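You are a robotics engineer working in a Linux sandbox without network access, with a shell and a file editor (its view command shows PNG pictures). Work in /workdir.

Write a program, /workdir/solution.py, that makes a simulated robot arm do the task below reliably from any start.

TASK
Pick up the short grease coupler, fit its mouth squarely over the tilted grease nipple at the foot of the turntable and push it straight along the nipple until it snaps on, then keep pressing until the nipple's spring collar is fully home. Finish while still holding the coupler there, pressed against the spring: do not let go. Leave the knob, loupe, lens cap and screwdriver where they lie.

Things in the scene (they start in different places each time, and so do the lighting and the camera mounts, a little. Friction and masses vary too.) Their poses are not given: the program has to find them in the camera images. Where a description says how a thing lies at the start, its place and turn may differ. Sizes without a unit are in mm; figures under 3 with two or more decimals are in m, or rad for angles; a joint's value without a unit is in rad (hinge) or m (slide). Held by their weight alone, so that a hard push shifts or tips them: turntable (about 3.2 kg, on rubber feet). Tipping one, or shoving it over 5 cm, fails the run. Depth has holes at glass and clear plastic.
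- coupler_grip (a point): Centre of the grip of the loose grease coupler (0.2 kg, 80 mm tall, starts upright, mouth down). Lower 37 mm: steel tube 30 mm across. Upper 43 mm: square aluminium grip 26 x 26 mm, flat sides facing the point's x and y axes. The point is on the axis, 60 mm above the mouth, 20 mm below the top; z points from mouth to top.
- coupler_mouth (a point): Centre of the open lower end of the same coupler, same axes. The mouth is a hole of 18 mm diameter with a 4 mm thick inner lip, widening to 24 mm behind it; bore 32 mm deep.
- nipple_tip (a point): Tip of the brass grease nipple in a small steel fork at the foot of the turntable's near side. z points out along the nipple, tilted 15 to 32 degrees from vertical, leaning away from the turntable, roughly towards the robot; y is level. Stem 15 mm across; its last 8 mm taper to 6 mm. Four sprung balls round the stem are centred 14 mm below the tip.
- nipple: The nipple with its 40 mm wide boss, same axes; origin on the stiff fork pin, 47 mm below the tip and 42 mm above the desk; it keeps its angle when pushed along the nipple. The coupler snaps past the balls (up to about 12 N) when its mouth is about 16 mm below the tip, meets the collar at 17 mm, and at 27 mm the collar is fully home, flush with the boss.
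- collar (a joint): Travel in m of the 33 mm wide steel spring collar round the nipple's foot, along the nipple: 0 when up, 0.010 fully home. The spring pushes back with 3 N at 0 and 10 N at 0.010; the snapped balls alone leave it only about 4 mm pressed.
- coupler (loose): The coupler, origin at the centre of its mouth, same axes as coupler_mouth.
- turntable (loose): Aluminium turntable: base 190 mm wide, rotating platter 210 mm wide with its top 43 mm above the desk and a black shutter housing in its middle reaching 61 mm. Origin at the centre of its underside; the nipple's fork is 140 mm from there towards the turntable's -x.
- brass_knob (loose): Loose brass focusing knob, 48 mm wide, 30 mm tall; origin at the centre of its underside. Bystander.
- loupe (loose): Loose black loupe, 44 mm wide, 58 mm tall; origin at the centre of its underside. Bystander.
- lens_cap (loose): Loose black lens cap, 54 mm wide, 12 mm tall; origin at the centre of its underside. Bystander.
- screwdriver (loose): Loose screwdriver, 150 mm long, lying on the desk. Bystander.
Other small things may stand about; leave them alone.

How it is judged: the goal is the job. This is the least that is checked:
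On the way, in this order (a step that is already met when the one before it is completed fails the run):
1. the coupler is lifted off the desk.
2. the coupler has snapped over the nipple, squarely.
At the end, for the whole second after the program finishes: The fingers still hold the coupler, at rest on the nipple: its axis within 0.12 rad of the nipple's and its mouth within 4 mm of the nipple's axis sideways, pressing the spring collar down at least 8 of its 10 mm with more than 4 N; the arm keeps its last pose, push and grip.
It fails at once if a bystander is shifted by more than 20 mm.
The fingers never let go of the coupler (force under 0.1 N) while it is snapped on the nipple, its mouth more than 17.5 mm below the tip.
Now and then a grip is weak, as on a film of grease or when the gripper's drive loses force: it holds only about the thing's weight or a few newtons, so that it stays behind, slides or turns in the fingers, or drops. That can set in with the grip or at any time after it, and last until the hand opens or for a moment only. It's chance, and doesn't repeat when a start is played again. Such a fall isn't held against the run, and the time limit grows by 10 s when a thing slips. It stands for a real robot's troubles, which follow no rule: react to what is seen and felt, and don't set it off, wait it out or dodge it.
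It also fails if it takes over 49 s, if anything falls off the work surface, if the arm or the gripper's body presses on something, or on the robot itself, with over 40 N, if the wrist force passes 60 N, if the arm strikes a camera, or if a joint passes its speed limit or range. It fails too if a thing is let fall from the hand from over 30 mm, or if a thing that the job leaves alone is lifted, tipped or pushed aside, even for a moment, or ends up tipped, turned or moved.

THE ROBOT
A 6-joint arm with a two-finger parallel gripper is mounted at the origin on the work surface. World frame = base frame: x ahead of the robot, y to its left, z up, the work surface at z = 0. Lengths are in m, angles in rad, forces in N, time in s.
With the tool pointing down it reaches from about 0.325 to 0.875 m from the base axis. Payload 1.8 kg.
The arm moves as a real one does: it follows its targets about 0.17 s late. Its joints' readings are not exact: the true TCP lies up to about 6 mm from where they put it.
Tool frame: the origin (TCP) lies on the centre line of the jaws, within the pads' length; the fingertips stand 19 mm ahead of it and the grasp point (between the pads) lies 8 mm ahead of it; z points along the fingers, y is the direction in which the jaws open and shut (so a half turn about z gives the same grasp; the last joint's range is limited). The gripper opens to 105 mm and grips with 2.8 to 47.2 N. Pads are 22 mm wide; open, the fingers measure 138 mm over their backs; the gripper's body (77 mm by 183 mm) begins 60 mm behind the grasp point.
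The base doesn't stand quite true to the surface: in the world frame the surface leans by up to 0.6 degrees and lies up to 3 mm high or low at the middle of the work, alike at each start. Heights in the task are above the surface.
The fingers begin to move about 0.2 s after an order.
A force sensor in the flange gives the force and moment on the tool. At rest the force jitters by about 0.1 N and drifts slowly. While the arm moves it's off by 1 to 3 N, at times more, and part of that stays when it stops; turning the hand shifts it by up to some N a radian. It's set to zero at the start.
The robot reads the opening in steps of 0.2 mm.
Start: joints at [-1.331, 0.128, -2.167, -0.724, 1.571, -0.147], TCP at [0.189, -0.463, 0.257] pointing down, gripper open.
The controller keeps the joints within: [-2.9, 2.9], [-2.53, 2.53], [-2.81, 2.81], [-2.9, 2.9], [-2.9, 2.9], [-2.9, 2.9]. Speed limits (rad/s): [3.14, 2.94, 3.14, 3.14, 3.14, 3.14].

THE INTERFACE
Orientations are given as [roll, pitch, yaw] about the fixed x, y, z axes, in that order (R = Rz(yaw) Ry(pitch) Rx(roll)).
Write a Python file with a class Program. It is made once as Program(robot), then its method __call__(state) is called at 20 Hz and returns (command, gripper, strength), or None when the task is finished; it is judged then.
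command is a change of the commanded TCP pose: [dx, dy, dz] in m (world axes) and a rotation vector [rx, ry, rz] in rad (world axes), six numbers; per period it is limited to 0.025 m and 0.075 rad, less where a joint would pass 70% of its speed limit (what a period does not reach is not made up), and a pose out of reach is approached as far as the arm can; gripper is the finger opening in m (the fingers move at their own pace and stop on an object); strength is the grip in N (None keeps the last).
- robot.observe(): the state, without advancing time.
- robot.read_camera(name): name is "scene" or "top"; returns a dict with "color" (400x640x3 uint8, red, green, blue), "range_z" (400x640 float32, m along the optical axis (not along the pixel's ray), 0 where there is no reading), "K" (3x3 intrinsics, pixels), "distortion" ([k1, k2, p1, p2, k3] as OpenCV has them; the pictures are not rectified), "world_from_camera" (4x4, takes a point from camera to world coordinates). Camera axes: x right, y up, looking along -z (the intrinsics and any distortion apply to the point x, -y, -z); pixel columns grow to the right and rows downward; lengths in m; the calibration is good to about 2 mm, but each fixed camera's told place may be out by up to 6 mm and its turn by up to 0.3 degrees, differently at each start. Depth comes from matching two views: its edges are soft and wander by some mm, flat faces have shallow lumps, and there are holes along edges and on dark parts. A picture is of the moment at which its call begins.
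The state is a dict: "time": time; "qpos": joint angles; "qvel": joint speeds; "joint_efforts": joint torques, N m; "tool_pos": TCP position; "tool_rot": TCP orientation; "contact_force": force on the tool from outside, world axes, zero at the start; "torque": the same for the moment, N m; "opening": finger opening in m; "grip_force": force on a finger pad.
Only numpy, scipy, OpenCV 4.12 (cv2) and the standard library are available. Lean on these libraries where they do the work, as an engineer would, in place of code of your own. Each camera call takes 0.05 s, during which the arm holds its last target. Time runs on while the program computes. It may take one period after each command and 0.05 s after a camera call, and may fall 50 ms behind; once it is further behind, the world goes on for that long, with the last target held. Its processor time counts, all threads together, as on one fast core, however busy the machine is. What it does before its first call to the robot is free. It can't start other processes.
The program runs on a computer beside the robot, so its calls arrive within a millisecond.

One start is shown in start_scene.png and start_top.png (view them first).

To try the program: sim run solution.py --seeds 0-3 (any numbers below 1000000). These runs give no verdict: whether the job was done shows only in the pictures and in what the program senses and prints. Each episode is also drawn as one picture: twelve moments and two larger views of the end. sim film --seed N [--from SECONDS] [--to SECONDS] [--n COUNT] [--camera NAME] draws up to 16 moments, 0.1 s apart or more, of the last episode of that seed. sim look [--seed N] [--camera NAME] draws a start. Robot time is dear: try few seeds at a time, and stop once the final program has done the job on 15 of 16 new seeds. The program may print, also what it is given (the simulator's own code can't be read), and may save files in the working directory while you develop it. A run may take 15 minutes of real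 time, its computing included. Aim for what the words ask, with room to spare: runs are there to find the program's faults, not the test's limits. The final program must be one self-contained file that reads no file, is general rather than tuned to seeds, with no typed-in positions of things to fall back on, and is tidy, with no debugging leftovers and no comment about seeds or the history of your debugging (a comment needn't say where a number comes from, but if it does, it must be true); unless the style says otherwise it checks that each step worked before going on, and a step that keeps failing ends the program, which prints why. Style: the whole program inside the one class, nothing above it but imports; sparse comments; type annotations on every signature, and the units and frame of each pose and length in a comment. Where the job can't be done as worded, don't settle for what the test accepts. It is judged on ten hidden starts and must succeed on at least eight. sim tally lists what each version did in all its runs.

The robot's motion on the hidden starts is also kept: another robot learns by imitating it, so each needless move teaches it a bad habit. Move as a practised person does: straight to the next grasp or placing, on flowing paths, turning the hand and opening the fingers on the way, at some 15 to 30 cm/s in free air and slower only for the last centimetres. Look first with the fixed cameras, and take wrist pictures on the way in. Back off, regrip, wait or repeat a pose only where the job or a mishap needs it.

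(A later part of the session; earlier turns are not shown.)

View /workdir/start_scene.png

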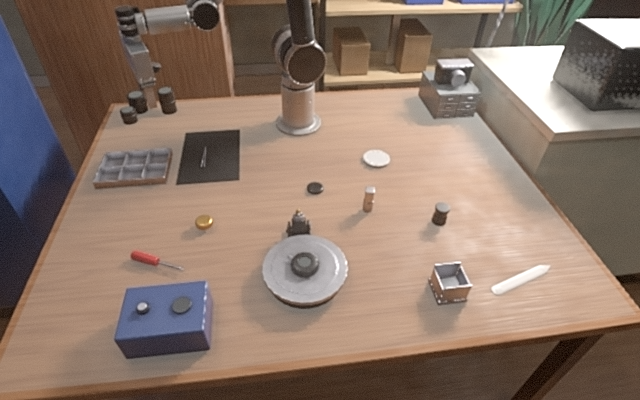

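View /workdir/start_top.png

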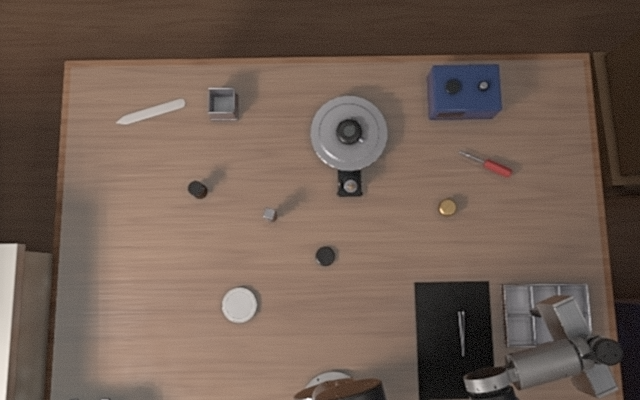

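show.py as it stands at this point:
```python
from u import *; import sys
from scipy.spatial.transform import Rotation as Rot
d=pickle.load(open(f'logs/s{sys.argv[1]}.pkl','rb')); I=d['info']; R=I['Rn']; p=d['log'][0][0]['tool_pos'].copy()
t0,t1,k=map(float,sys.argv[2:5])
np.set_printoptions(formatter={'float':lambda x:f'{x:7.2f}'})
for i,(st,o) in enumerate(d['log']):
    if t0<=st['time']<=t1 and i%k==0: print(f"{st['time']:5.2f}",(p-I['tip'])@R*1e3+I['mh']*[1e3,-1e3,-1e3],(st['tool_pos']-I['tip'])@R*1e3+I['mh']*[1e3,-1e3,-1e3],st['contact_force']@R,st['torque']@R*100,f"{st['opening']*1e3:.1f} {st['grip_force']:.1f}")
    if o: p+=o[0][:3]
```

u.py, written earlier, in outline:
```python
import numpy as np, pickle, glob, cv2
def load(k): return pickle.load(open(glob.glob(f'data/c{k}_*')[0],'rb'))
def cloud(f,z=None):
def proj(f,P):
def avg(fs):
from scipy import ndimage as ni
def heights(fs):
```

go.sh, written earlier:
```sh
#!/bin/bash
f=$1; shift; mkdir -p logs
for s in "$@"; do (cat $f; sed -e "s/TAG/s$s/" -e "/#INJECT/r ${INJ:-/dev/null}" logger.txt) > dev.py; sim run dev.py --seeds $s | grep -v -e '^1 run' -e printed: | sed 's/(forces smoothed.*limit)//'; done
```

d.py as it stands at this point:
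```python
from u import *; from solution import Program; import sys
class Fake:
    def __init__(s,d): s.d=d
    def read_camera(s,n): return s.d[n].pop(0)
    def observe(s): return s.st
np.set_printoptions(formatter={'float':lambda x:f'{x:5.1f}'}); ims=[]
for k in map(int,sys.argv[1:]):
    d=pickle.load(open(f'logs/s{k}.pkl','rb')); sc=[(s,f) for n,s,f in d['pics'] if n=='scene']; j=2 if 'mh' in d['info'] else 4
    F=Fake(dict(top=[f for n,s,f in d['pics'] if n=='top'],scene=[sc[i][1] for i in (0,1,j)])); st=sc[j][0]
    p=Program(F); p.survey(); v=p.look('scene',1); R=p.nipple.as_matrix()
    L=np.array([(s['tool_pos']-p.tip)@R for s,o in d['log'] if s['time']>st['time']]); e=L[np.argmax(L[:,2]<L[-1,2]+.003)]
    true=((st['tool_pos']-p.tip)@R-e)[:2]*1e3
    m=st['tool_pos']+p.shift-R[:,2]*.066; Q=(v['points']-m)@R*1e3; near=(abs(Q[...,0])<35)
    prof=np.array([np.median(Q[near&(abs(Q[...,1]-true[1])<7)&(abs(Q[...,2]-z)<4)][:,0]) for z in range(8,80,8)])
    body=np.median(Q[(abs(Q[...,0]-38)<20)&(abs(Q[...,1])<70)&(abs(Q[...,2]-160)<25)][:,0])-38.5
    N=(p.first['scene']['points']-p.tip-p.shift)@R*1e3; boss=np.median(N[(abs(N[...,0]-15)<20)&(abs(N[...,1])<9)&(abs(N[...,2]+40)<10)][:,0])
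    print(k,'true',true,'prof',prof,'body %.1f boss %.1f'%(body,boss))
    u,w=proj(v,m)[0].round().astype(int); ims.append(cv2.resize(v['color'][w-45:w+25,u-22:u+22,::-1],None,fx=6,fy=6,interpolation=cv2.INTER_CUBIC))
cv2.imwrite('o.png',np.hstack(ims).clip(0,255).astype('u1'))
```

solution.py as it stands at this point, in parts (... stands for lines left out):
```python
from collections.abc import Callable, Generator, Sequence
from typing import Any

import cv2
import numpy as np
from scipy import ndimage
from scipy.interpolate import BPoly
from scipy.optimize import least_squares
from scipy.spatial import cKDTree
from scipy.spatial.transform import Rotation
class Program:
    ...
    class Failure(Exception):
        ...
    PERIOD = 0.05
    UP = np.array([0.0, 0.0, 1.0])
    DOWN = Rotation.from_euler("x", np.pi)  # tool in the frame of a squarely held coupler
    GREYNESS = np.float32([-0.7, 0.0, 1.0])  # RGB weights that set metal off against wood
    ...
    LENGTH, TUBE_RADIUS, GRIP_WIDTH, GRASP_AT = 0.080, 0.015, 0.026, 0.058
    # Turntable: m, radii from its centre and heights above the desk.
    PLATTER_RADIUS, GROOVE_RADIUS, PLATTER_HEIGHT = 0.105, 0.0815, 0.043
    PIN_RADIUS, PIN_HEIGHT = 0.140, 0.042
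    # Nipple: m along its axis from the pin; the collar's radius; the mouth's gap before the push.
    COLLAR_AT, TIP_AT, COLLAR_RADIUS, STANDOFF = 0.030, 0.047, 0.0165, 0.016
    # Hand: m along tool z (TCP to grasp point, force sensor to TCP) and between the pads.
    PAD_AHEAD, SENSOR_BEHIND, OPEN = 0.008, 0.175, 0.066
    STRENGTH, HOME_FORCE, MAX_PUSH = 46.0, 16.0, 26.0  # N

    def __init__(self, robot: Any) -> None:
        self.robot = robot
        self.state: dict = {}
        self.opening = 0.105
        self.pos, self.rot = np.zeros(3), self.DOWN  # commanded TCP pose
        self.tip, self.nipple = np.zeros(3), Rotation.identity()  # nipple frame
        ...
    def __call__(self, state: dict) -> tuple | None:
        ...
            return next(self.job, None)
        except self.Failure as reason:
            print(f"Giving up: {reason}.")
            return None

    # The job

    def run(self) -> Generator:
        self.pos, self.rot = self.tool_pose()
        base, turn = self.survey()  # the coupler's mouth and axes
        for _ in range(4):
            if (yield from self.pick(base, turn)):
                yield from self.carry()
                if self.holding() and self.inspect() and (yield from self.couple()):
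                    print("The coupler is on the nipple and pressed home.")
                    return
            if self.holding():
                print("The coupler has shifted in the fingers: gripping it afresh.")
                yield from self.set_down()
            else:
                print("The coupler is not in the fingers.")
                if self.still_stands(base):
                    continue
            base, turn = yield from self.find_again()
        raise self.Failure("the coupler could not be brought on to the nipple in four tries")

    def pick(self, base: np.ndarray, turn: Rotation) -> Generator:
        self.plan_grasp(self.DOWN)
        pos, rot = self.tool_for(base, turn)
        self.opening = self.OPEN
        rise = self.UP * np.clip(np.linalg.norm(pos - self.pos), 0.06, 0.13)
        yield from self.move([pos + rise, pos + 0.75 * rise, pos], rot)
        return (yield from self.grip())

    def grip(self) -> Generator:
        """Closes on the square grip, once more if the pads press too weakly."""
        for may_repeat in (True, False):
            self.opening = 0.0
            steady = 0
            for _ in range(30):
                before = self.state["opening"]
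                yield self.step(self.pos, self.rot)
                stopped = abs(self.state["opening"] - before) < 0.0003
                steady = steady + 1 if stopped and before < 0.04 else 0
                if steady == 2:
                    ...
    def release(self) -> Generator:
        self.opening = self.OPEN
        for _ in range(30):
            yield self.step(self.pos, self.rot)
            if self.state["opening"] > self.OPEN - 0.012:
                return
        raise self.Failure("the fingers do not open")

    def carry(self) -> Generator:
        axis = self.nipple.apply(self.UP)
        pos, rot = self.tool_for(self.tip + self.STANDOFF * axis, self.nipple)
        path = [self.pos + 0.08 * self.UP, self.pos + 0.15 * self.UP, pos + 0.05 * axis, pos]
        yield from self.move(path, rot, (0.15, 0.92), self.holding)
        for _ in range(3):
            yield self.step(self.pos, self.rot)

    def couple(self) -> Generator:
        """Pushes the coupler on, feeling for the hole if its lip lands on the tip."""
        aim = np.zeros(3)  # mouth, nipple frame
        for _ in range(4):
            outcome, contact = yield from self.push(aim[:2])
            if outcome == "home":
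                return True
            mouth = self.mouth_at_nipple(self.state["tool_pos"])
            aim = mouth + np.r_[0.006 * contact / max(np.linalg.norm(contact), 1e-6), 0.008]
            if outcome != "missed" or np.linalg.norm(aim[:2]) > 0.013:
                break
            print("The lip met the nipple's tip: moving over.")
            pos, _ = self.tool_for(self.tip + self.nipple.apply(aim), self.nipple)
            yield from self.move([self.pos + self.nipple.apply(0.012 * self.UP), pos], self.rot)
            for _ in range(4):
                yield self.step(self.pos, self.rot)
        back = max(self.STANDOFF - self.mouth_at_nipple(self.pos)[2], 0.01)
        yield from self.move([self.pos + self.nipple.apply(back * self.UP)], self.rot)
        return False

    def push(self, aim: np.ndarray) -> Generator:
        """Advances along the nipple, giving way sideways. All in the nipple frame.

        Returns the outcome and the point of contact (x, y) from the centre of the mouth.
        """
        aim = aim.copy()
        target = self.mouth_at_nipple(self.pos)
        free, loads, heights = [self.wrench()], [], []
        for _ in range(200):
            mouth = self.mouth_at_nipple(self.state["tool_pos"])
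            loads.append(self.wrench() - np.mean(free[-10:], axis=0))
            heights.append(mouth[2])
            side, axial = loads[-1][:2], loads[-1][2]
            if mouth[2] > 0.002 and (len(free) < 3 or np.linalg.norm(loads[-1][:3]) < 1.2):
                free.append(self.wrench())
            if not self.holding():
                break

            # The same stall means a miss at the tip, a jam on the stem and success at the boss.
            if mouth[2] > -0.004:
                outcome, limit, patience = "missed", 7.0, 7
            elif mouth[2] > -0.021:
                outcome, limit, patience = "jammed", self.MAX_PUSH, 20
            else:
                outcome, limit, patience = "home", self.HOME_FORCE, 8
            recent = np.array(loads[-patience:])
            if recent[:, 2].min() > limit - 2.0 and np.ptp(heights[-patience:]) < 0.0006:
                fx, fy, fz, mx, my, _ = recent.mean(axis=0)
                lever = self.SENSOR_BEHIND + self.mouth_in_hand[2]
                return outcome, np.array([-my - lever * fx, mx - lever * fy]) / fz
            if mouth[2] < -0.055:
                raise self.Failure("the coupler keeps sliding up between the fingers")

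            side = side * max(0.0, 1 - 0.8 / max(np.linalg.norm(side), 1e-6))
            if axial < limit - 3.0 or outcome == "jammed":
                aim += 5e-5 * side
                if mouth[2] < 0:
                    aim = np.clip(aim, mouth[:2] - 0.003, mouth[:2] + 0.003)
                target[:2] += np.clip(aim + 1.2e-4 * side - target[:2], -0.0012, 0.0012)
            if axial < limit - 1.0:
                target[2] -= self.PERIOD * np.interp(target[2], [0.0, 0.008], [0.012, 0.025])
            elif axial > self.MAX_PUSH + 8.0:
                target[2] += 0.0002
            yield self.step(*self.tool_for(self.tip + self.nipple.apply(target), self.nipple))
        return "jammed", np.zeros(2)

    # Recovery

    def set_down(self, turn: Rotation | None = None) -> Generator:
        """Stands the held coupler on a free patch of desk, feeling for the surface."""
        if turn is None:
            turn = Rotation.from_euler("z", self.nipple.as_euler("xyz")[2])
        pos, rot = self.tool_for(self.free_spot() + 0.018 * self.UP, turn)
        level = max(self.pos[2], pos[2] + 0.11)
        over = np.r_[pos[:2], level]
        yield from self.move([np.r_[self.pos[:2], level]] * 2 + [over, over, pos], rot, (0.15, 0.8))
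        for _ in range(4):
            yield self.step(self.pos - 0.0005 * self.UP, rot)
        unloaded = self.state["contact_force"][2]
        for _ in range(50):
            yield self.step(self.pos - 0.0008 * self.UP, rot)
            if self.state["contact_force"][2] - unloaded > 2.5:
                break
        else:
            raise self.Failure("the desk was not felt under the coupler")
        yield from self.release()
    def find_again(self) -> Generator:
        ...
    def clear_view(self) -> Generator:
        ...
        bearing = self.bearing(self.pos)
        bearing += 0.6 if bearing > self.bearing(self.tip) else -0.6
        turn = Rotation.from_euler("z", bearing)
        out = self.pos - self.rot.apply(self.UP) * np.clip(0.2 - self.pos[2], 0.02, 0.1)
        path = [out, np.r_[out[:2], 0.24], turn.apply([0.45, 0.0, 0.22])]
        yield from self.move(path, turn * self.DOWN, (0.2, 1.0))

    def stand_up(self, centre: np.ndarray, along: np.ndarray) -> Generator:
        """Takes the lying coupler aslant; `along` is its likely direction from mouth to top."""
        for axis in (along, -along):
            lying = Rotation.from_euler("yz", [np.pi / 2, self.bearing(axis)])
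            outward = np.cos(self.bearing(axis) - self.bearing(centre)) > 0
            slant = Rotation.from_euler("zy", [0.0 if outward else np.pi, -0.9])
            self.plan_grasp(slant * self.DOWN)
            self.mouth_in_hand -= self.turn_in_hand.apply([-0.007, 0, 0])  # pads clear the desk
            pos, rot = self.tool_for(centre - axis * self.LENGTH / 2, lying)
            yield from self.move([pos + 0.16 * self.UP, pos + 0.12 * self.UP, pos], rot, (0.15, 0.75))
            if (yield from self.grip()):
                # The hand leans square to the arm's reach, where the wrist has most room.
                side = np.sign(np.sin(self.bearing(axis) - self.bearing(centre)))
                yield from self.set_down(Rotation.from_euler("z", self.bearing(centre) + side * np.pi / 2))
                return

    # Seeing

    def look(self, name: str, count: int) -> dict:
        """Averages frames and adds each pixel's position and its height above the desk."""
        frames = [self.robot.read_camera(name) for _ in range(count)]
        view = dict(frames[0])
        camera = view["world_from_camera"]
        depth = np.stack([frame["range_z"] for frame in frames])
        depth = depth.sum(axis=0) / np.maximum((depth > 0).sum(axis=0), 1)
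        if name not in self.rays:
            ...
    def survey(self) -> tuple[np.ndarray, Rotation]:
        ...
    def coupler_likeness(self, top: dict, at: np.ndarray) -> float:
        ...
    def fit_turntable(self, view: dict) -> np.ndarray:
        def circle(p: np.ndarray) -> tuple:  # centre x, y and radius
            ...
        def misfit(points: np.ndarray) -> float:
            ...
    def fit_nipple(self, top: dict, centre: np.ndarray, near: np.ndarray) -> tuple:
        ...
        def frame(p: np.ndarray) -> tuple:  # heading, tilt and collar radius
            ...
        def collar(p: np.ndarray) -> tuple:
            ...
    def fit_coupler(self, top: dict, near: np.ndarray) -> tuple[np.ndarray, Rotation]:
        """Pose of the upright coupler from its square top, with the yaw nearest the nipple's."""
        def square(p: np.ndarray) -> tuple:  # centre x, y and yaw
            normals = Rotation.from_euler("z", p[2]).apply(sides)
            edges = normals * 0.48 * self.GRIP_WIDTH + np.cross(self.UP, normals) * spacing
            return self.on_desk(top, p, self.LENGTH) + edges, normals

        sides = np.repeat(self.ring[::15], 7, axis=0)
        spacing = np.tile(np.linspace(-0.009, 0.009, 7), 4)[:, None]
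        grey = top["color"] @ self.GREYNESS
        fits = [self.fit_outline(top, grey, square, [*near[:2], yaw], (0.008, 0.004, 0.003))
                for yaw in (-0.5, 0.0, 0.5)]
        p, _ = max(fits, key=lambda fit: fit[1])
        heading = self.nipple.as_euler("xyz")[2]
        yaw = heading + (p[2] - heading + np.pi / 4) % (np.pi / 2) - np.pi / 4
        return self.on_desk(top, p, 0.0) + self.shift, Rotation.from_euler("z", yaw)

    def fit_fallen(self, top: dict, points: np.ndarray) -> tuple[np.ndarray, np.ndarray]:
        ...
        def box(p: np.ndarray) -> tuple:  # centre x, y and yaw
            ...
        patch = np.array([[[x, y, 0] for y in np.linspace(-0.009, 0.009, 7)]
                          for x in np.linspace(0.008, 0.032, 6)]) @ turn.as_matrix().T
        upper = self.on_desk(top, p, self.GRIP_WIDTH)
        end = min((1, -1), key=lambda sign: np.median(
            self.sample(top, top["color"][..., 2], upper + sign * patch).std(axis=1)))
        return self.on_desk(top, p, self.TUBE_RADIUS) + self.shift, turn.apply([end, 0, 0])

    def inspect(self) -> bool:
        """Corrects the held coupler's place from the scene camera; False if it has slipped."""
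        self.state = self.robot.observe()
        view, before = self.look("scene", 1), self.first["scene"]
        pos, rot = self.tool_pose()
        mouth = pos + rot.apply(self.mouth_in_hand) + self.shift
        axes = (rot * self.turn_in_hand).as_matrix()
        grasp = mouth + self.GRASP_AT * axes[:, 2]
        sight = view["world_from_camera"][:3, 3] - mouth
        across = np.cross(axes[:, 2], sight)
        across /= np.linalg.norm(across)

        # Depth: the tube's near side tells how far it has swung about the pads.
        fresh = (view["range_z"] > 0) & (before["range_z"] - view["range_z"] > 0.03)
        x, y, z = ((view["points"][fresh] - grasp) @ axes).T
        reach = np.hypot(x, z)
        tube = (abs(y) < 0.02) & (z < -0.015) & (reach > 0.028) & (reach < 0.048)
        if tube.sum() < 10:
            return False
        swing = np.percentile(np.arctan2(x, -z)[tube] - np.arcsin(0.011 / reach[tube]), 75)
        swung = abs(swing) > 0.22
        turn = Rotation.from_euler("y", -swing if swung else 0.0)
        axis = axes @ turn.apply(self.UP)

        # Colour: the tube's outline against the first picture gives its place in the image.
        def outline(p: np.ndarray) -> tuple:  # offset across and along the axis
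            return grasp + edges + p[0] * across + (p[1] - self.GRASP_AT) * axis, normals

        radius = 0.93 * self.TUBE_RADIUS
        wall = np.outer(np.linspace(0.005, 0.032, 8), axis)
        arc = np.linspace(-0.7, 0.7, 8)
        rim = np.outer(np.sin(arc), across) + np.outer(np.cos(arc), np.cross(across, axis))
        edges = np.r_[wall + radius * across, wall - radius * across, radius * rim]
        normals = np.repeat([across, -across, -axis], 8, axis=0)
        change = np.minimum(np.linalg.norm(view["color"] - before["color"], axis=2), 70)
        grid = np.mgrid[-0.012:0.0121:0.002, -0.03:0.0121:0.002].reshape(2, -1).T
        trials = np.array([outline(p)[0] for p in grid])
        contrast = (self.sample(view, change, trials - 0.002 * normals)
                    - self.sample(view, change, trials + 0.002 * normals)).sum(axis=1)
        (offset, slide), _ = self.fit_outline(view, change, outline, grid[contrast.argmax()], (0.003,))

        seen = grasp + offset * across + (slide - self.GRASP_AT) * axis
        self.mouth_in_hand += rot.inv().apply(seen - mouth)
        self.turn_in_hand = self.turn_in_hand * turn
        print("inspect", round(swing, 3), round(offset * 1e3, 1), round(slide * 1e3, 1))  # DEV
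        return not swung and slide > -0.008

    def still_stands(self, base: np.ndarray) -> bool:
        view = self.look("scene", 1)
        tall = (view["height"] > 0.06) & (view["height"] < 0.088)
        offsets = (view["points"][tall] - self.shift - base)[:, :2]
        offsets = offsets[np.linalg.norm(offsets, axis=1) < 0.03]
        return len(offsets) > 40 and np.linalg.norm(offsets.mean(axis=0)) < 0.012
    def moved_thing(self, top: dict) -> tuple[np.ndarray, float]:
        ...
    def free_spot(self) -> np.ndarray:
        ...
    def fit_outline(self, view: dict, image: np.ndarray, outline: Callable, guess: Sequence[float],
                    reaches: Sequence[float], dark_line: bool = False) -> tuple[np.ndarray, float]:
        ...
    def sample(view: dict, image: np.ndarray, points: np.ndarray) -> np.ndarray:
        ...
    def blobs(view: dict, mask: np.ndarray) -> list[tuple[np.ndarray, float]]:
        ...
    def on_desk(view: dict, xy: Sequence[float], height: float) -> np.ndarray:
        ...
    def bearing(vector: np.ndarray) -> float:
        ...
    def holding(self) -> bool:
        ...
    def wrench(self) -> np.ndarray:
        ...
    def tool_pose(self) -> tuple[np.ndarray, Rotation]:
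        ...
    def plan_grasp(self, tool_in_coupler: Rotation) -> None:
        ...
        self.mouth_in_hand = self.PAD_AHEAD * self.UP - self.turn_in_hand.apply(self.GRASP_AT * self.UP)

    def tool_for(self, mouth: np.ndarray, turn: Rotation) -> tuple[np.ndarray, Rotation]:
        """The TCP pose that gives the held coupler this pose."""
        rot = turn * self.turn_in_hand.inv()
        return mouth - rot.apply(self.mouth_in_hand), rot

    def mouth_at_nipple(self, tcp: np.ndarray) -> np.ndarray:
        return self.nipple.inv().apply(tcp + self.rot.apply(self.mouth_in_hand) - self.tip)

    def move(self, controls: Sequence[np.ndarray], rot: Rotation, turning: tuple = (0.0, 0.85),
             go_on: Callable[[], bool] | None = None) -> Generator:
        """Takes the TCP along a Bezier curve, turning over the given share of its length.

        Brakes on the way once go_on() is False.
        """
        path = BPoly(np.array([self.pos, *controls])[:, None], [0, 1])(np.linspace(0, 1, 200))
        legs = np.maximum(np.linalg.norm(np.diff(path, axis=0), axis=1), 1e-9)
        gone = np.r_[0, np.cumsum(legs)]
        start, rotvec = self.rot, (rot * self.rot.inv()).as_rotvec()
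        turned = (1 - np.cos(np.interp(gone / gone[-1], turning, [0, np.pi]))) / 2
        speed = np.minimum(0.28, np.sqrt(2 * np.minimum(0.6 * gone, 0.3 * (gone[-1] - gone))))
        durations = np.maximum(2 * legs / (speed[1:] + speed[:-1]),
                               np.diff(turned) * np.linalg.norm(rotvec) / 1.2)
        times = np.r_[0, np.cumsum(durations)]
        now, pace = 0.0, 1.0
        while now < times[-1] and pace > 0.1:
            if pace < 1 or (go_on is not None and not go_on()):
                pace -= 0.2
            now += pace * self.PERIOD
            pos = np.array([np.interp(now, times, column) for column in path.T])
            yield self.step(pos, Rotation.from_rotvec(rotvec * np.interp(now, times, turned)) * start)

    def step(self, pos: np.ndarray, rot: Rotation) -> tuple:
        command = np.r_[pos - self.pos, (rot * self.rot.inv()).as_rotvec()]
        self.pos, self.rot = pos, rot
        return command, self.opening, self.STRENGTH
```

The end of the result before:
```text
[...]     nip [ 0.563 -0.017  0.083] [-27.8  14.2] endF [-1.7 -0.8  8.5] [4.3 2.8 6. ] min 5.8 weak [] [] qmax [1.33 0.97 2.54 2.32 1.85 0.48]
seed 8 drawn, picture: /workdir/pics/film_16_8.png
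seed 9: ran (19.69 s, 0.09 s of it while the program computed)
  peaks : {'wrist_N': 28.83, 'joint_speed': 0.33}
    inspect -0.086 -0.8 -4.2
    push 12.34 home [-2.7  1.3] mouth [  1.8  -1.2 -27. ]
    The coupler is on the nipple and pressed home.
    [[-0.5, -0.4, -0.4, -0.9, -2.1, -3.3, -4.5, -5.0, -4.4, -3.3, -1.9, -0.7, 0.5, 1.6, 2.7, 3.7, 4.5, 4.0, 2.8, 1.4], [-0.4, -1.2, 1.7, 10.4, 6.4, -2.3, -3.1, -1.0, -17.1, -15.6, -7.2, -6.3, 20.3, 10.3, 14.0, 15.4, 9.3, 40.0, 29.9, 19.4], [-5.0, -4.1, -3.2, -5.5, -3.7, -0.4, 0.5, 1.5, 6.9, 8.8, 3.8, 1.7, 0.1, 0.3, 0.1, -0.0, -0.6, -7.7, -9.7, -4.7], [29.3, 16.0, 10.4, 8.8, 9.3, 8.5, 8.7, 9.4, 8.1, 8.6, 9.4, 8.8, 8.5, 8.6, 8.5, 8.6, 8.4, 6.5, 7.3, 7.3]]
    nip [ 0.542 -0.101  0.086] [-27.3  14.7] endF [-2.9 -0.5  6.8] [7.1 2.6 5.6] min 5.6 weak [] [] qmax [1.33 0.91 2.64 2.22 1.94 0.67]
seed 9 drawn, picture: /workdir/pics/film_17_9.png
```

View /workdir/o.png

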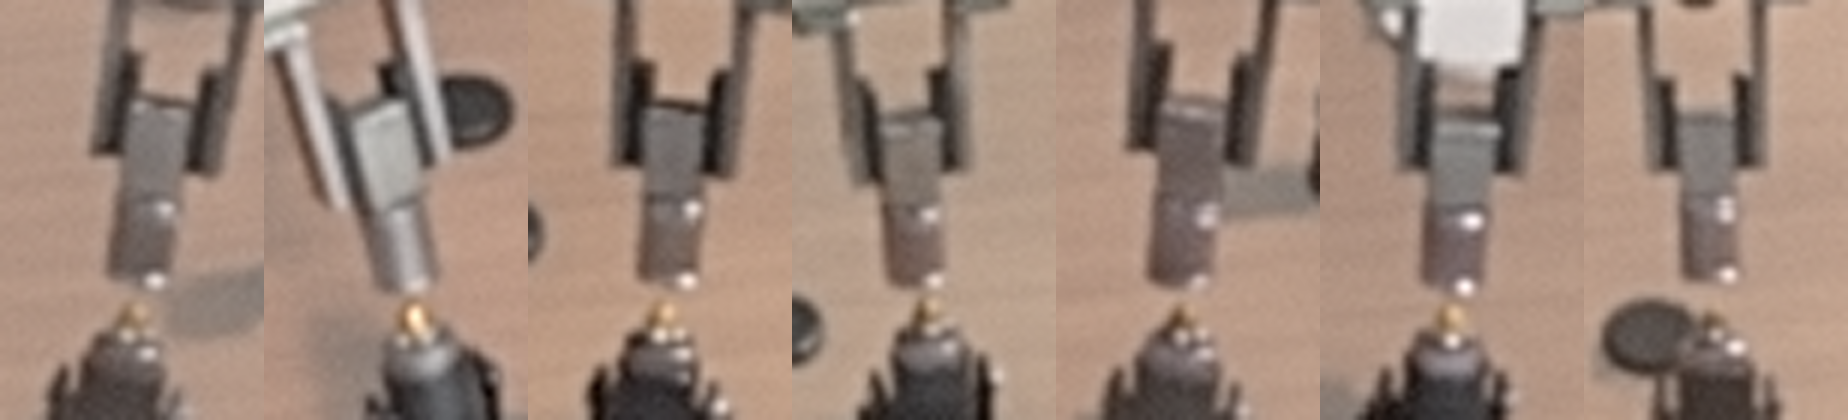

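```bash
cd /workdir; python3 show.py 7 3.0 3.7 1; cat > ed.py <<'E'
import re
s=open('solution.py').read()
def method(name,new):
    global s
    m=re.search(r'    def '+name+r'\(.*?(?=\n    (def |# |@)|\Z)',s,re.S); s=s[:m.start()]+new.lstrip('\n')+s[m.end():]
def rep(a,b):
    global s
    assert s.count(a)==1,a; s=s.replace(a,b)
def save(): open('solution.py','w').write(s)
E
cat > e1.py <<'E'
from ed import *
rep('''    STRENGTH, HOME_FORCE, MAX_PUSH = 46.0, 16.0, 26.0  # N
''','''    STRENGTH, HOME_FORCE, MAX_PUSH = 46.0, 17.0, 26.0  # N
    # Arm: m, fitted to its joint and tool readings; joint limits in rad.
    SHOULDER, UPPER_ARM, FOREARM, WRIST, SIDESTEP, TOOL = 0.277, 0.3937, 0.3212, 0.2038, 0.0731, 0.1972
    JOINT_LIMITS = np.array([2.9, 2.53, 2.81, 2.9, 2.9, 2.9])
''')
rep("0.008, 0.175, 0.066","0.008, 0.18, 0.066")
method('run','''
    def run(self) -> Generator:
        self.pos, self.rot = self.tool_pose()
        base, turn = self.survey()  # the coupler's mouth and axes
        for _ in range(4):
            if (yield from self.pick(base, turn)) and (yield from self.carry()):
                if (yield from self.couple()):
                    print("The coupler is on the nipple and pressed home.")
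                    return
            if self.holding():
                print("The coupler sits badly in the fingers: gripping it afresh.")
                base, turn = yield from self.set_down()
            else:
                print("The coupler is not in the fingers.")
                yield from self.release()
            if not self.stands_at(base):
                base, turn = yield from self.find_again()
        raise self.Failure("the coupler could not be brought on to the nipple in four tries")
''')
method('pick','''
    def pick(self, base: np.ndarray, turn: Rotation) -> Generator:
        # A nipple close to the robot needs a slanted grasp to keep the elbow within its range.
        for slant in np.arange(0.0, 0.31, 0.05):
            self.plan_grasp(Rotation.from_euler("y", slant) * self.DOWN)
            if self.reachable(*self.tool_at_nipple(self.STANDOFF * self.UP)):
                break
        quarters = round((turn.inv() * self.nipple).as_euler("xyz")[2] / (np.pi / 2))
        pos, rot = self.tool_for(base, turn * Rotation.from_euler("z", quarters * np.pi / 2))
        self.opening = self.OPEN
        rise = self.UP * min(np.linalg.norm(pos - self.pos) / 2, 0.13)
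        yield from self.move([pos + rise, pos + 0.75 * rise, pos], rot)
        return (yield from self.grip())
''')
method('carry','''
    def carry(self) -> Generator:
        """Brings the mouth in front of the tip; False if the coupler slips on the way."""
        def secure() -> bool:
            nonlocal seen
            if not self.holding():
                return False
            if seen or np.linalg.norm(self.pos - pos) > 0.07:
                return True
            seen = True
            return self.inspect(adopt=False)

        seen = False
        axis = self.nipple.apply(self.UP)
        pos, rot = self.tool_at_nipple(self.STANDOFF * self.UP)
        path = [self.pos + 0.08 * self.UP, self.pos + 0.15 * self.UP, pos + 0.05 * axis, pos]
        yield from self.move(path, rot, (0.15, 0.92), secure)
        yield from self.settle()
        if not (self.holding() and self.inspect(adopt=True)):
            return False
        if np.linalg.norm(self.pos - pos) > 0.002:
            pos, rot = self.tool_at_nipple(self.STANDOFF * self.UP)
            yield from self.move([pos + 0.02 * axis, pos], rot)
        return True
''')
method('couple','''
    def couple(self) -> Generator:
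        """Pushes the coupler on, feeling for the hole if its lip lands on the tip."""
        aim = np.zeros(3)  # mouth, nipple frame
        for _ in range(4):
            home, contact = yield from self.push(aim[:2])
            if home:
                return True
            mouth = self.mouth_at_nipple(self.state["tool_pos"])
            if contact is None or mouth[2] < -0.014:
                break
            aim = mouth + np.r_[0.006 * contact / np.linalg.norm(contact), 0.008]
            if np.linalg.norm(aim[:2]) > 0.015:
                break
            print("The lip met the nipple's tip: moving over.")
            pos, rot = self.tool_at_nipple(aim)
            yield from self.move([self.pos + self.nipple.apply(0.012 * self.UP), pos], rot)
            yield from self.settle()
        back = max(self.STANDOFF - self.mouth_at_nipple(self.pos)[2], 0.01)
        yield from self.move([self.pos + self.nipple.apply(back * self.UP)], self.rot)
        yield from self.settle()
        self.inspect(adopt=True)
        return False
''')
method('push','''
    def push(self, aim: np.ndarray) -> Generator:
        """Advances along the nipple until it stalls, giving way sideways. All in the nipple frame.

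        Returns whether the collar is home, and the point of contact (x, y) from the mouth's centre.
        """
        aim = aim.copy()
        target = self.mouth_at_nipple(self.pos)
        free, loads, heights = [self.wrench()], [], []
        first_resistance = -np.inf
        while len(loads) < 240 and self.holding():
            mouth = self.mouth_at_nipple(self.state["tool_pos"])
            loads.append(self.wrench() - np.mean(free[-10:], axis=0))
            heights.append(mouth[2])
            side, axial = loads[-1][:2], loads[-1][2]
            if len(free) < 4 or (mouth[2] > 0.002 and np.linalg.norm(loads[-1][:3]) < 1.2):
                free.append(self.wrench())
            if axial > 4.0:
                first_resistance = max(first_resistance, mouth[2])
            if mouth[2] < -0.055:
                raise self.Failure("the coupler keeps sliding up between the fingers")

            # A stall is the boss only if it comes deep enough, after the balls and spring gave way.
            snapped = mouth[2] < min(-0.021, first_resistance - 0.007)
            if snapped:
                limit, patience = self.HOME_FORCE, 7
            elif mouth[2] > -0.004:
                limit, patience = 8.0, 7
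            else:
                limit, patience = self.MAX_PUSH, 16
            recent = np.array(loads[-patience:])
            if recent[:, 2].min() > limit - 2.0 and np.ptp(heights[-patience:]) < 0.0006:
                fx, fy, fz, mx, my, _ = recent.mean(axis=0)
                lever = self.nipple.inv().apply(
                    self.rot.apply(self.mouth_in_hand + self.SENSOR_BEHIND * self.UP))
                mx, my = [mx, my] - np.cross(lever, [fx, fy, fz])[:2]
                return snapped, np.array([-my, mx]) / fz

            side = side * max(0.0, 1 - 0.8 / max(np.linalg.norm(side), 1e-6))
            if axial < limit - 3.0 or np.linalg.norm(side) > 0.5 * axial:
                aim += 6e-5 * side
                if mouth[2] < 0:
                    aim = np.clip(aim, mouth[:2] - 0.003, mouth[:2] + 0.003)
                # Before contact, lean against the sideways wander that joint friction causes.
                lean = np.interp(mouth[2], [-0.006, 0.0, 0.007, 0.011], [0.0, 0.6, 0.6, 0.0])
                wanted = aim + 1.2e-4 * side + lean * (aim - mouth[:2])
                target[:2] += np.clip(wanted - target[:2], -0.0015, 0.0015)
                # On the stem the mouth is on the axis, so a grip far off it means a slanted coupler.
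                if mouth[2] < -0.009 and abs(mouth[0]) > 0.0035 and abs(aim[0]) > 0.0035:
                    angle = 0.007 * np.sign(mouth[0])
                    self.swing_in_hand(angle)
                    aim[0] -= angle * self.GRASP_AT
                    target[0] -= angle * self.GRASP_AT
            if axial < limit - 1.0:
                speed = np.interp(target[2], [-0.026, -0.023, 0.0, 0.008], [0.006, 0.013, 0.013, 0.025])
                target[2] -= self.PERIOD * speed
            elif axial > self.MAX_PUSH + 8.0:
                target[2] += 0.0002
            yield self.step(*self.tool_at_nipple(target))
        return False, None
''')
method('set_down','''
    def set_down(self) -> Generator:
        """Stands the held coupler on a free patch of desk and returns its pose."""
        spot, turn = self.free_spot()
        pos, rot = self.tool_for(spot + 0.016 * self.UP, turn)
        level = max(self.pos[2], pos[2] + 0.11)
        up, over = np.r_[self.pos[:2], level], np.r_[pos[:2], level]
        yield from self.move([up, up, over, over, pos], rot, (0.15, 0.8), self.holding)
        yield from self.settle()
        unloaded = self.state["contact_force"][2]
        # A weak grip lets the coupler slide up instead of pressing, so the descent is bounded.
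        while (self.holding() and self.pos[2] > pos[2] - 0.03
               and self.state["contact_force"][2] - unloaded < 2.5):
            yield self.step(self.pos - 0.0007 * self.UP, self.rot)
        yield from self.release()
        return spot, turn
''')
method('stand_up','''
    def stand_up(self, centre: np.ndarray, along: np.ndarray) -> Generator:
        """Takes the lying coupler aslant; `along` is its likely direction from mouth to top."""
        for axis in (along, -along):
            lying = Rotation.from_euler("yz", [np.pi / 2, self.bearing(axis)])
            options = []
            for slant, flip in product((0.9, 1.1, 1.3), (0.0, np.pi)):
                grasp = Rotation.from_euler("zy", [flip, -slant]) * self.DOWN
                if self.reachable(centre + 0.012 * self.UP, lying * grasp):
                    twist = abs(self.joints(centre, lying * grasp)[5])
                    options.append((slant + 0.05 * twist, grasp))
            if not options:
                raise self.Failure("the fallen coupler is out of reach")
            self.plan_grasp(min(options, key=lambda option: option[0])[1])
            self.mouth_in_hand += self.turn_in_hand.apply([0.006, 0, 0])  # the pads clear the desk
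            pos, rot = self.tool_for(centre - axis * self.LENGTH / 2, lying)
            yield from self.move([pos + 0.18 * self.UP, pos + 0.14 * self.UP, pos], rot, (0.15, 0.75))
            if (yield from self.grip()):
                yield from self.set_down()
                return
''')
rep('''from its square top, with the yaw nearest the nipple's."""''','''from its square top."""''')
rep('''        heading = self.nipple.as_euler("xyz")[2]
        yaw = heading + (p[2] - heading + np.pi / 4) % (np.pi / 2) - np.pi / 4
''','')
rep('''self.shift, Rotation.from_euler("z", yaw)''','''self.shift, Rotation.from_euler("z", p[2])''')
rep('''    def inspect(self) -> bool:
        """Corrects the held coupler's place from the scene camera; False if it has slipped."""''','''    def inspect(self, adopt: bool) -> bool:
        """Measures the held coupler with the scene camera; False if it has slipped."""''')
import ed
a=ed.s.index("        # Depth: the tube's near"); b=ed.s.index("        # Colour: the tube's")
ed.s=ed.s[:a]+'''        # Depth: the near side, which reads some 10 mm off the axis, gives distance and swing.
        fresh = (view["range_z"] > 0) & (before["range_z"] - view["range_z"] > 0.03)
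        x, y, z = ((view["points"][fresh] - grasp) @ axes).T
        reach = np.hypot(x, z)
        grip = (abs(y) < 0.01) & (abs(z) < 0.012) & (abs(x) < 0.03)
        tube = (abs(y) < 0.02) & (z < -0.018) & (reach > 0.028) & (reach < 0.048)
        if min(grip.sum(), tube.sum()) < 10:
            return False
        grip_ahead = np.median(x[grip]) - 0.011
        tube_angle = np.percentile(np.arctan2(x, -z)[tube] - np.arcsin(0.01 / reach[tube]), 75)
        swing = 0.6 * grip_ahead / 0.038 - tube_angle
        swung = abs(swing) > 0.2
        ahead = 0.6 * grip_ahead if swung else 0.4 * (grip_ahead + 0.038 * tube_angle)
        axis = axes @ Rotation.from_euler("y", swing * swung).apply(self.UP)
        grasp = grasp + ahead * axes[:, 0]

'''+ed.s[b:]
a=ed.s.index("        seen = grasp + offset"); b=ed.s.index("        return not swung")
ed.s=ed.s[:a]+'''        if adopt:
            self.swing_in_hand(swing * swung)
            self.mouth_in_hand += rot.inv().apply(ahead * axes[:, 0] + offset * across + slide * axis)
        print("inspect", round(self.state["time"], 2), round(swing, 3), np.round([ahead * 1e3, offset * 1e3, slide * 1e3], 1))  # DEV
'''+ed.s[b:]
method('still_stands','''
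    def stands_at(self, base: np.ndarray) -> bool:
        view = self.look("scene", 1)
        tall = (view["height"] > 0.045) & (view["height"] < 0.088)
        offsets = (view["points"][tall] - self.shift - base)[:, :2]
        offsets = offsets[np.linalg.norm(offsets, axis=1) < 0.028]
        return len(offsets) > 40 and np.linalg.norm(offsets.mean(axis=0)) < 0.015
''')
method('free_spot','''
    def free_spot(self) -> tuple[np.ndarray, Rotation]:
        """A nearby upright pose on the desk with room for the coupler and for the hand's body."""
        top = self.first["top"]
        points, height = top["points"][::4, ::4], top["height"][::4, ::4]
        radius = np.linalg.norm(points[..., :2], axis=2)
        spots = points[(abs(points[..., 2]) < 0.02) & (radius > 0.45) & (radius < 0.65)][:, :2]
        low, tall = (cKDTree(points[height > least][:, :2]) for least in (0.009, 0.033))
        cost = np.linalg.norm(spots - self.pos[:2], axis=1)
        cost += 10 * np.maximum(0.09 - low.query(spots)[0], 0)
        options = []
        for turn in Rotation.from_euler("z", np.arange(0, 360, 20)[:, None], degrees=True):
            pos, rot = self.tool_for(np.zeros(3), turn)
            body = (pos - rot.apply(0.09 * self.UP))[:2]
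            total = cost + 10 * np.maximum(0.12 - tall.query(spots + body)[0], 0)
            spot = self.on_desk(top, spots[total.argmin()], 0.0) + self.shift
            halfway = Rotation.from_rotvec((rot * self.rot.inv()).as_rotvec() / 2) * self.rot
            twist = abs(self.joints(spot + pos, rot)[5] - self.state["qpos"][5])
            if (twist < 2.5 and self.reachable(spot + pos, rot)
                    and self.reachable(np.r_[(spot + self.pos)[:2] / 2, 0.16], halfway)):
                options.append((total.min() + 0.1 * (rot * self.rot.inv()).magnitude(), spot, turn))
        if not options:
            raise self.Failure("there is no place to stand the coupler")
        return min(options, key=lambda option: option[0])[1:]
''')
rep('''    def mouth_at_nipple(''','''    def swing_in_hand(self, angle: float) -> None:
        """Takes the coupler to have turned by this angle about its y axis through the pads."""
        grasp = self.mouth_in_hand + self.turn_in_hand.apply(self.GRASP_AT * self.UP)
        self.turn_in_hand = self.turn_in_hand * Rotation.from_euler("y", angle)
        self.mouth_in_hand = grasp - self.turn_in_hand.apply(self.GRASP_AT * self.UP)

    def joints(self, pos: np.ndarray, rot: Rotation) -> np.ndarray:
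        """Joint angles for one TCP pose or a row of them."""
        x_axis, _, z_axis = np.moveaxis(rot.as_matrix(), -1, 0)
        x, y, z = (pos - self.TOOL * z_axis).T
        radius = np.sqrt(np.maximum(x * x + y * y - self.SIDESTEP**2, 1e-6))
        base = np.arctan2(y, x) - np.arctan2(self.SIDESTEP, radius)
        cos, sin = np.cos(base), np.sin(base)
        zx, zy, zz = z_axis.T
        pitch = np.arctan2(-zz, zx * cos + zy * sin)  # wrist link from the vertical
        out, up = radius - self.WRIST * np.sin(pitch), z - self.SHOULDER - self.WRIST * np.cos(pitch)
        upper, fore = self.UPPER_ARM, self.FOREARM
        elbow = np.arccos(np.clip((out**2 + up**2 - upper**2 - fore**2) / (2 * upper * fore), -1, 1))
        shoulder = np.arctan2(out, up) - np.arctan2(fore * np.sin(elbow), upper + fore * np.cos(elbow))
        link = np.array([np.sin(pitch) * cos, np.sin(pitch) * sin, np.cos(pitch)]).T
        twist = np.arctan2((np.cross(link, x_axis) * z_axis).sum(axis=-1), (link * x_axis).sum(axis=-1))
        return np.array([base, shoulder, -elbow, pitch - shoulder - elbow,
                         np.arccos(zx * sin - zy * cos), twist]).T

    def reachable(self, pos: np.ndarray, rot: Rotation) -> bool:
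        """Whether the joints have room to spare and the wrist stays well above the desk."""
        q = self.joints(pos, rot)
        wrist = self.SHOULDER + self.UPPER_ARM * np.cos(q[1]) + self.FOREARM * np.cos(q[1] - q[2])
        return bool((abs(q) < self.JOINT_LIMITS - 0.08).all() and q[2] < -0.4 and wrist > 0.13)

    def tool_at_nipple(self, mouth: np.ndarray) -> tuple[np.ndarray, Rotation]:
        """The TCP pose for a coupler square to the nipple, its mouth given in the nipple frame."""
        return self.tool_for(self.tip + self.nipple.apply(mouth), self.nipple)

    def mouth_at_nipple(''')
rep('''        durations = np.maximum(2 * legs / (speed[1:] + speed[:-1]),
                               np.diff(turned) * np.linalg.norm(rotvec) / 1.2)
''','''        joints = self.joints(path, Rotation.from_rotvec(np.outer(turned, rotvec)) * start)
        durations = np.max([2 * legs / (speed[1:] + speed[:-1]),
                            np.diff(turned) * np.linalg.norm(rotvec) / 1.2,
                            abs(np.diff(np.unwrap(joints, axis=0), axis=0)).max(axis=1) / 1.6], axis=0)
''')
rep('''    def step(self''','''    def settle(self) -> Generator:
        """Lets the arm catch up with its target."""
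        for _ in range(3):
            yield self.step(self.pos, self.rot)

    def step(self''')
rep("from typing","from itertools import product\nfrom typing")
save()
E
python3 e1.py; python3 - <<'E'
import sys; sys.path.insert(0,'/workdir')
from u import *; from solution import *
p=Program(None)
S=[s for k in (1,6,9) for s,o in pickle.load(open(f'logs/s{k}.pkl','rb'))['log']]
print(abs(p.joints(np.array([s['tool_pos'] for s in S]),Rotation.from_euler('xyz',[s['tool_rot'] for s in S]))-[s['qpos'] for s in S]).max(0))
E
sed -i 's/(r\[1\]\*1e3).round(1)/r[1] is None or (r[1]*1e3).round(1)/' logger.txt; ./go.sh solution.py 4 6 10 11 12 13 14 15
```

```text
 3.01 [ 143.63 -499.70 -139.06] [ 144.65 -500.04 -137.70] [  -0.28    0.54    0.38] [   2.53   -0.00    0.59] 36.0 0.0
 3.06 [ 143.63 -499.70 -139.06] [ 144.70 -500.02 -137.76] [   0.43    0.76    0.89] [   4.50   -3.48   -1.12] 26.5 0.0
 3.11 [ 143.63 -499.70 -139.06] [ 144.67 -500.17 -137.81] [   0.17    0.67    2.61] [   1.02   11.40    0.72] 25.7 45.9
 3.16 [ 143.63 -499.70 -139.06] [ 144.69 -500.19 -137.83] [  -0.61    0.95    3.22] [  12.31   24.53   -4.27] 25.7 45.9
 3.21 [ 143.63 -499.70 -139.06] [ 144.67 -500.20 -137.85] [  -0.10    1.23    3.67] [  11.13   28.83   -4.87] 25.7 45.9
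 3.26 [ 144.00 -499.70 -138.02] [ 144.71 -500.16 -137.87] [   0.19    0.77    1.03] [   8.98   -4.93   -2.32] 25.9 30.2
 3.31 [ 144.65 -499.70 -136.21] [ 144.67 -500.17 -137.90] [   0.32    1.05    2.29] [   8.35   -3.46   -2.08] 25.9 24.9
 3.36 [ 145.91 -499.68 -132.68] [ 144.68 -500.16 -137.90] [   0.30    1.10    2.20] [   8.89   -1.92   -2.31] 25.9 24.3
 3.41 [ 147.64 -499.60 -127.73] [ 144.69 -500.18 -137.90] [   0.47    1.17    2.31] [  11.02   -2.92   -3.49] 25.9 24.3
 3.46 [ 149.80 -499.30 -121.35] [ 144.35 -499.98 -137.62] [  -1.30    0.49   -2.27] [  -1.21   -1.38    1.65] 25.9 24.3
 3.51 [ 152.26 -498.51 -113.52] [ 143.91 -499.53 -136.01] [  -1.82    0.29   -2.89] [   1.38    3.13   -0.48] 25.9 24.3
 3.56 [ 154.79 -496.71 -104.28] [ 145.03 -499.31 -131.74] [  -2.67    1.96   -3.62] [   4.19    4.23   -0.76] 25.7 46.0
 3.61 [ 157.01 -493.18  -93.85] [ 147.81 -499.45 -124.81] [  -2.20    0.33   -3.46] [   1.84    1.99    0.40] 25.7 46.0
 3.66 [ 158.42 -487.19  -82.71] [ 151.56 -499.35 -116.07] [  -1.89    0.32   -3.04] [  -2.48    1.63    1.96] 25.7 46.0
[0.     0.0003 0.0004 0.0005 0.     0.    ]
seed 4: ran (11.84 s, 0.09 s of it while the program computed)
  peaks : {'wrist_N': 18.75, 'joint_speed': 0.28}
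    inspect 5.09 -0.088 [ 4.4 -4.2 -1.1]
    inspect 5.99 -0.143 [ 5.6 -3.7 -0.5]
    push 9.49 True [11.2  2.1] mouth [  0.4  -1.4 -25.7]
    The coupler is on the nipple and pressed home.
    nip [0.613 0.103 0.09 ] [-22.9 -21.9] endF [-4.  -1.2 20.8] [-3.9 -1.4 20.8] min 20.4 weak [] [] qmax [1.33 0.81 2.29 1.74 1.57 0.49]
seed 4 drawn, picture: /workdir/pics/film_18_4.png
seed 6: ran (13.94 s, 0.09 s of it while the program computed)
  peaks : {'wrist_N': 27.07, 'joint_speed': 0.41}
    inspect 7.19 -0.042 [ 0.7 -4.4 -0.2]
    inspect 8.09 -0.065 [ 1.5 -4.4 -1.5]
    push 11.59 True [12.4  5.5] mouth [  0.3  -2.8 -26.4]
    The coupler is on the nipple and pressed home.
    nip [0.461 0.04  0.085] [-30.   -6.5] endF [-5.3  0.2 28.8] [-5.1  0.1 28.3] min 28.3 weak [] [] qmax [1.33 0.88 2.71 2.1  1.81 1.29]
seed 6 drawn, picture: /workdir/pics/film_19_6.png
seed 10: ran (12.53 s, 0.08 s of it while the program computed)
  peaks : {'wrist_N': 22.05, 'joint_speed': 0.38}
    inspect 5.58 -0.024 [-1.3  0.7 -2.7]
    inspect 6.48 -0.076 [ 0.3  0.2 -4. ]
    push 10.18 True [16.6  1.3] mouth [  1.2  -0.5 -27.8]
    The coupler is on the nipple and pressed home.
    nip [ 0.558 -0.023  0.089] [-22.2 -18.3] endF [-5.5 -1.7 23.5] [-5.1 -1.7 23.4] min 23.3 weak [] [] qmax [1.33 0.79 2.65 1.97 1.57 0.48]
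seed 10 drawn, picture: /workdir/pics/film_20_10.png
seed 11: ran (12.97 s, 0.07 s of it while the program computed)
  peaks : {'wrist_N': 29.77, 'joint_speed': 0.33}
    inspect 6.08 -0.072 [-0.2 -5.1  0.9]
    inspect 6.97 -0.136 [ 0.9 -7.2  0.9]
    push 10.62 True [15.6  0.5] mouth [ -1.2  -5.4 -25.2]
    The coupler is on the nipple and pressed home.
    nip [0.488 0.105 0.087] [-16.8 -24.7] endF [-5.7 -2.7 31. ] [-6.2 -2.5 31. ] min 31.0 weak [] [] qmax [1.33 0.68 2.77 1.85 1.57 0.66]
seed 11 drawn, picture: /workdir/pics/film_21_11.png
seed 12: ran (12.28 s, 0.08 s of it while the program computed)
  peaks : {'wrist_N': 20.22, 'joint_speed': 0.3}
    inspect 5.28 -0.097 [ 2.6  1.5 -3.2]
    inspect 6.18 0.007 [ 3.5  1.7 -3.5]
    push 9.93 True [ 6.5 -6.4] mouth [  1.1  -0.1 -27.7]
    The coupler is on the nipple and pressed home.
    nip [0.491 0.142 0.086] [-20.6 -16.6] endF [-3.4 -1.8 22.3] [-3.5 -2.  22.1] min 21.6 weak [] [] qmax [1.33 0.77 2.55 1.99 1.59 0.5 ]
seed 12 drawn, picture: /workdir/pics/film_22_12.png
seed 13: ran (11.89 s, 0.09 s of it while the program computed)
  peaks : {'wrist_N': 20.63, 'joint_speed': 0.28}
    inspect 5.14 0.055 [-1.5  2.1  0.1]
    inspect 6.04 0.039 [-2.7  2.5 -1.2]
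    push 9.54 True [-3.8 -3.5] mouth [  0.4   0.2 -25.8]
    The coupler is on the nipple and pressed home.
    nip [0.504 0.15  0.08 ] [-18.3 -12.2] endF [-4.7 -2.2 22. ] [-4.4 -2.1 22.3] min 21.8 weak [] [] qmax [1.33 0.75 2.49 1.89 1.57 0.41]
seed 13 drawn, picture: /workdir/pics/film_23_13.png
seed 14: ran (13.43 s, 0.08 s of it while the program computed)
  peaks : {'wrist_N': 20.84, 'joint_speed': 0.43}
    inspect 6.68 0.006 [ 3.3  1.  -3.3]
    inspect 7.58 -0.133 [ 4.9  0.7 -2.8]
    push 11.08 True [12.1  1.7] mouth [  1.   -1.  -26.2]
    The coupler is on the nipple and pressed home.
    nip [ 0.571 -0.007  0.091] [-24.2  19.1] endF [-3.6  2.4 23. ] [-4.   1.9 22.4] min 22.2 weak [] [] qmax [1.33 0.86 2.52 1.94 1.8  0.74]
seed 14 drawn, picture: /workdir/pics/film_24_14.png
seed 15: ran (12.48 s, 0.08 s of it while the program computed)
  peaks : {'wrist_N': 20.81, 'joint_speed': 0.32}
    inspect 5.63 -0.081 [2.3 2.7 1. ]
    inspect 6.53 -0.093 [ 0.4  1.7 -1.8]
    push 10.13 True [15.5 -0.1] mouth [  1.3   0.6 -26.3]
    The coupler is on the nipple and pressed home.
    nip [0.548 0.045 0.085] [-22.9 -23.4] endF [-3.7 -1.1 22.3] [-3.8 -1.4 22.5] min 22.1 weak [] [] qmax [1.33 0.8  2.67 1.98 1.57 0.45]
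seed 15 drawn, picture: /workdir/pics/film_25_15.png
```

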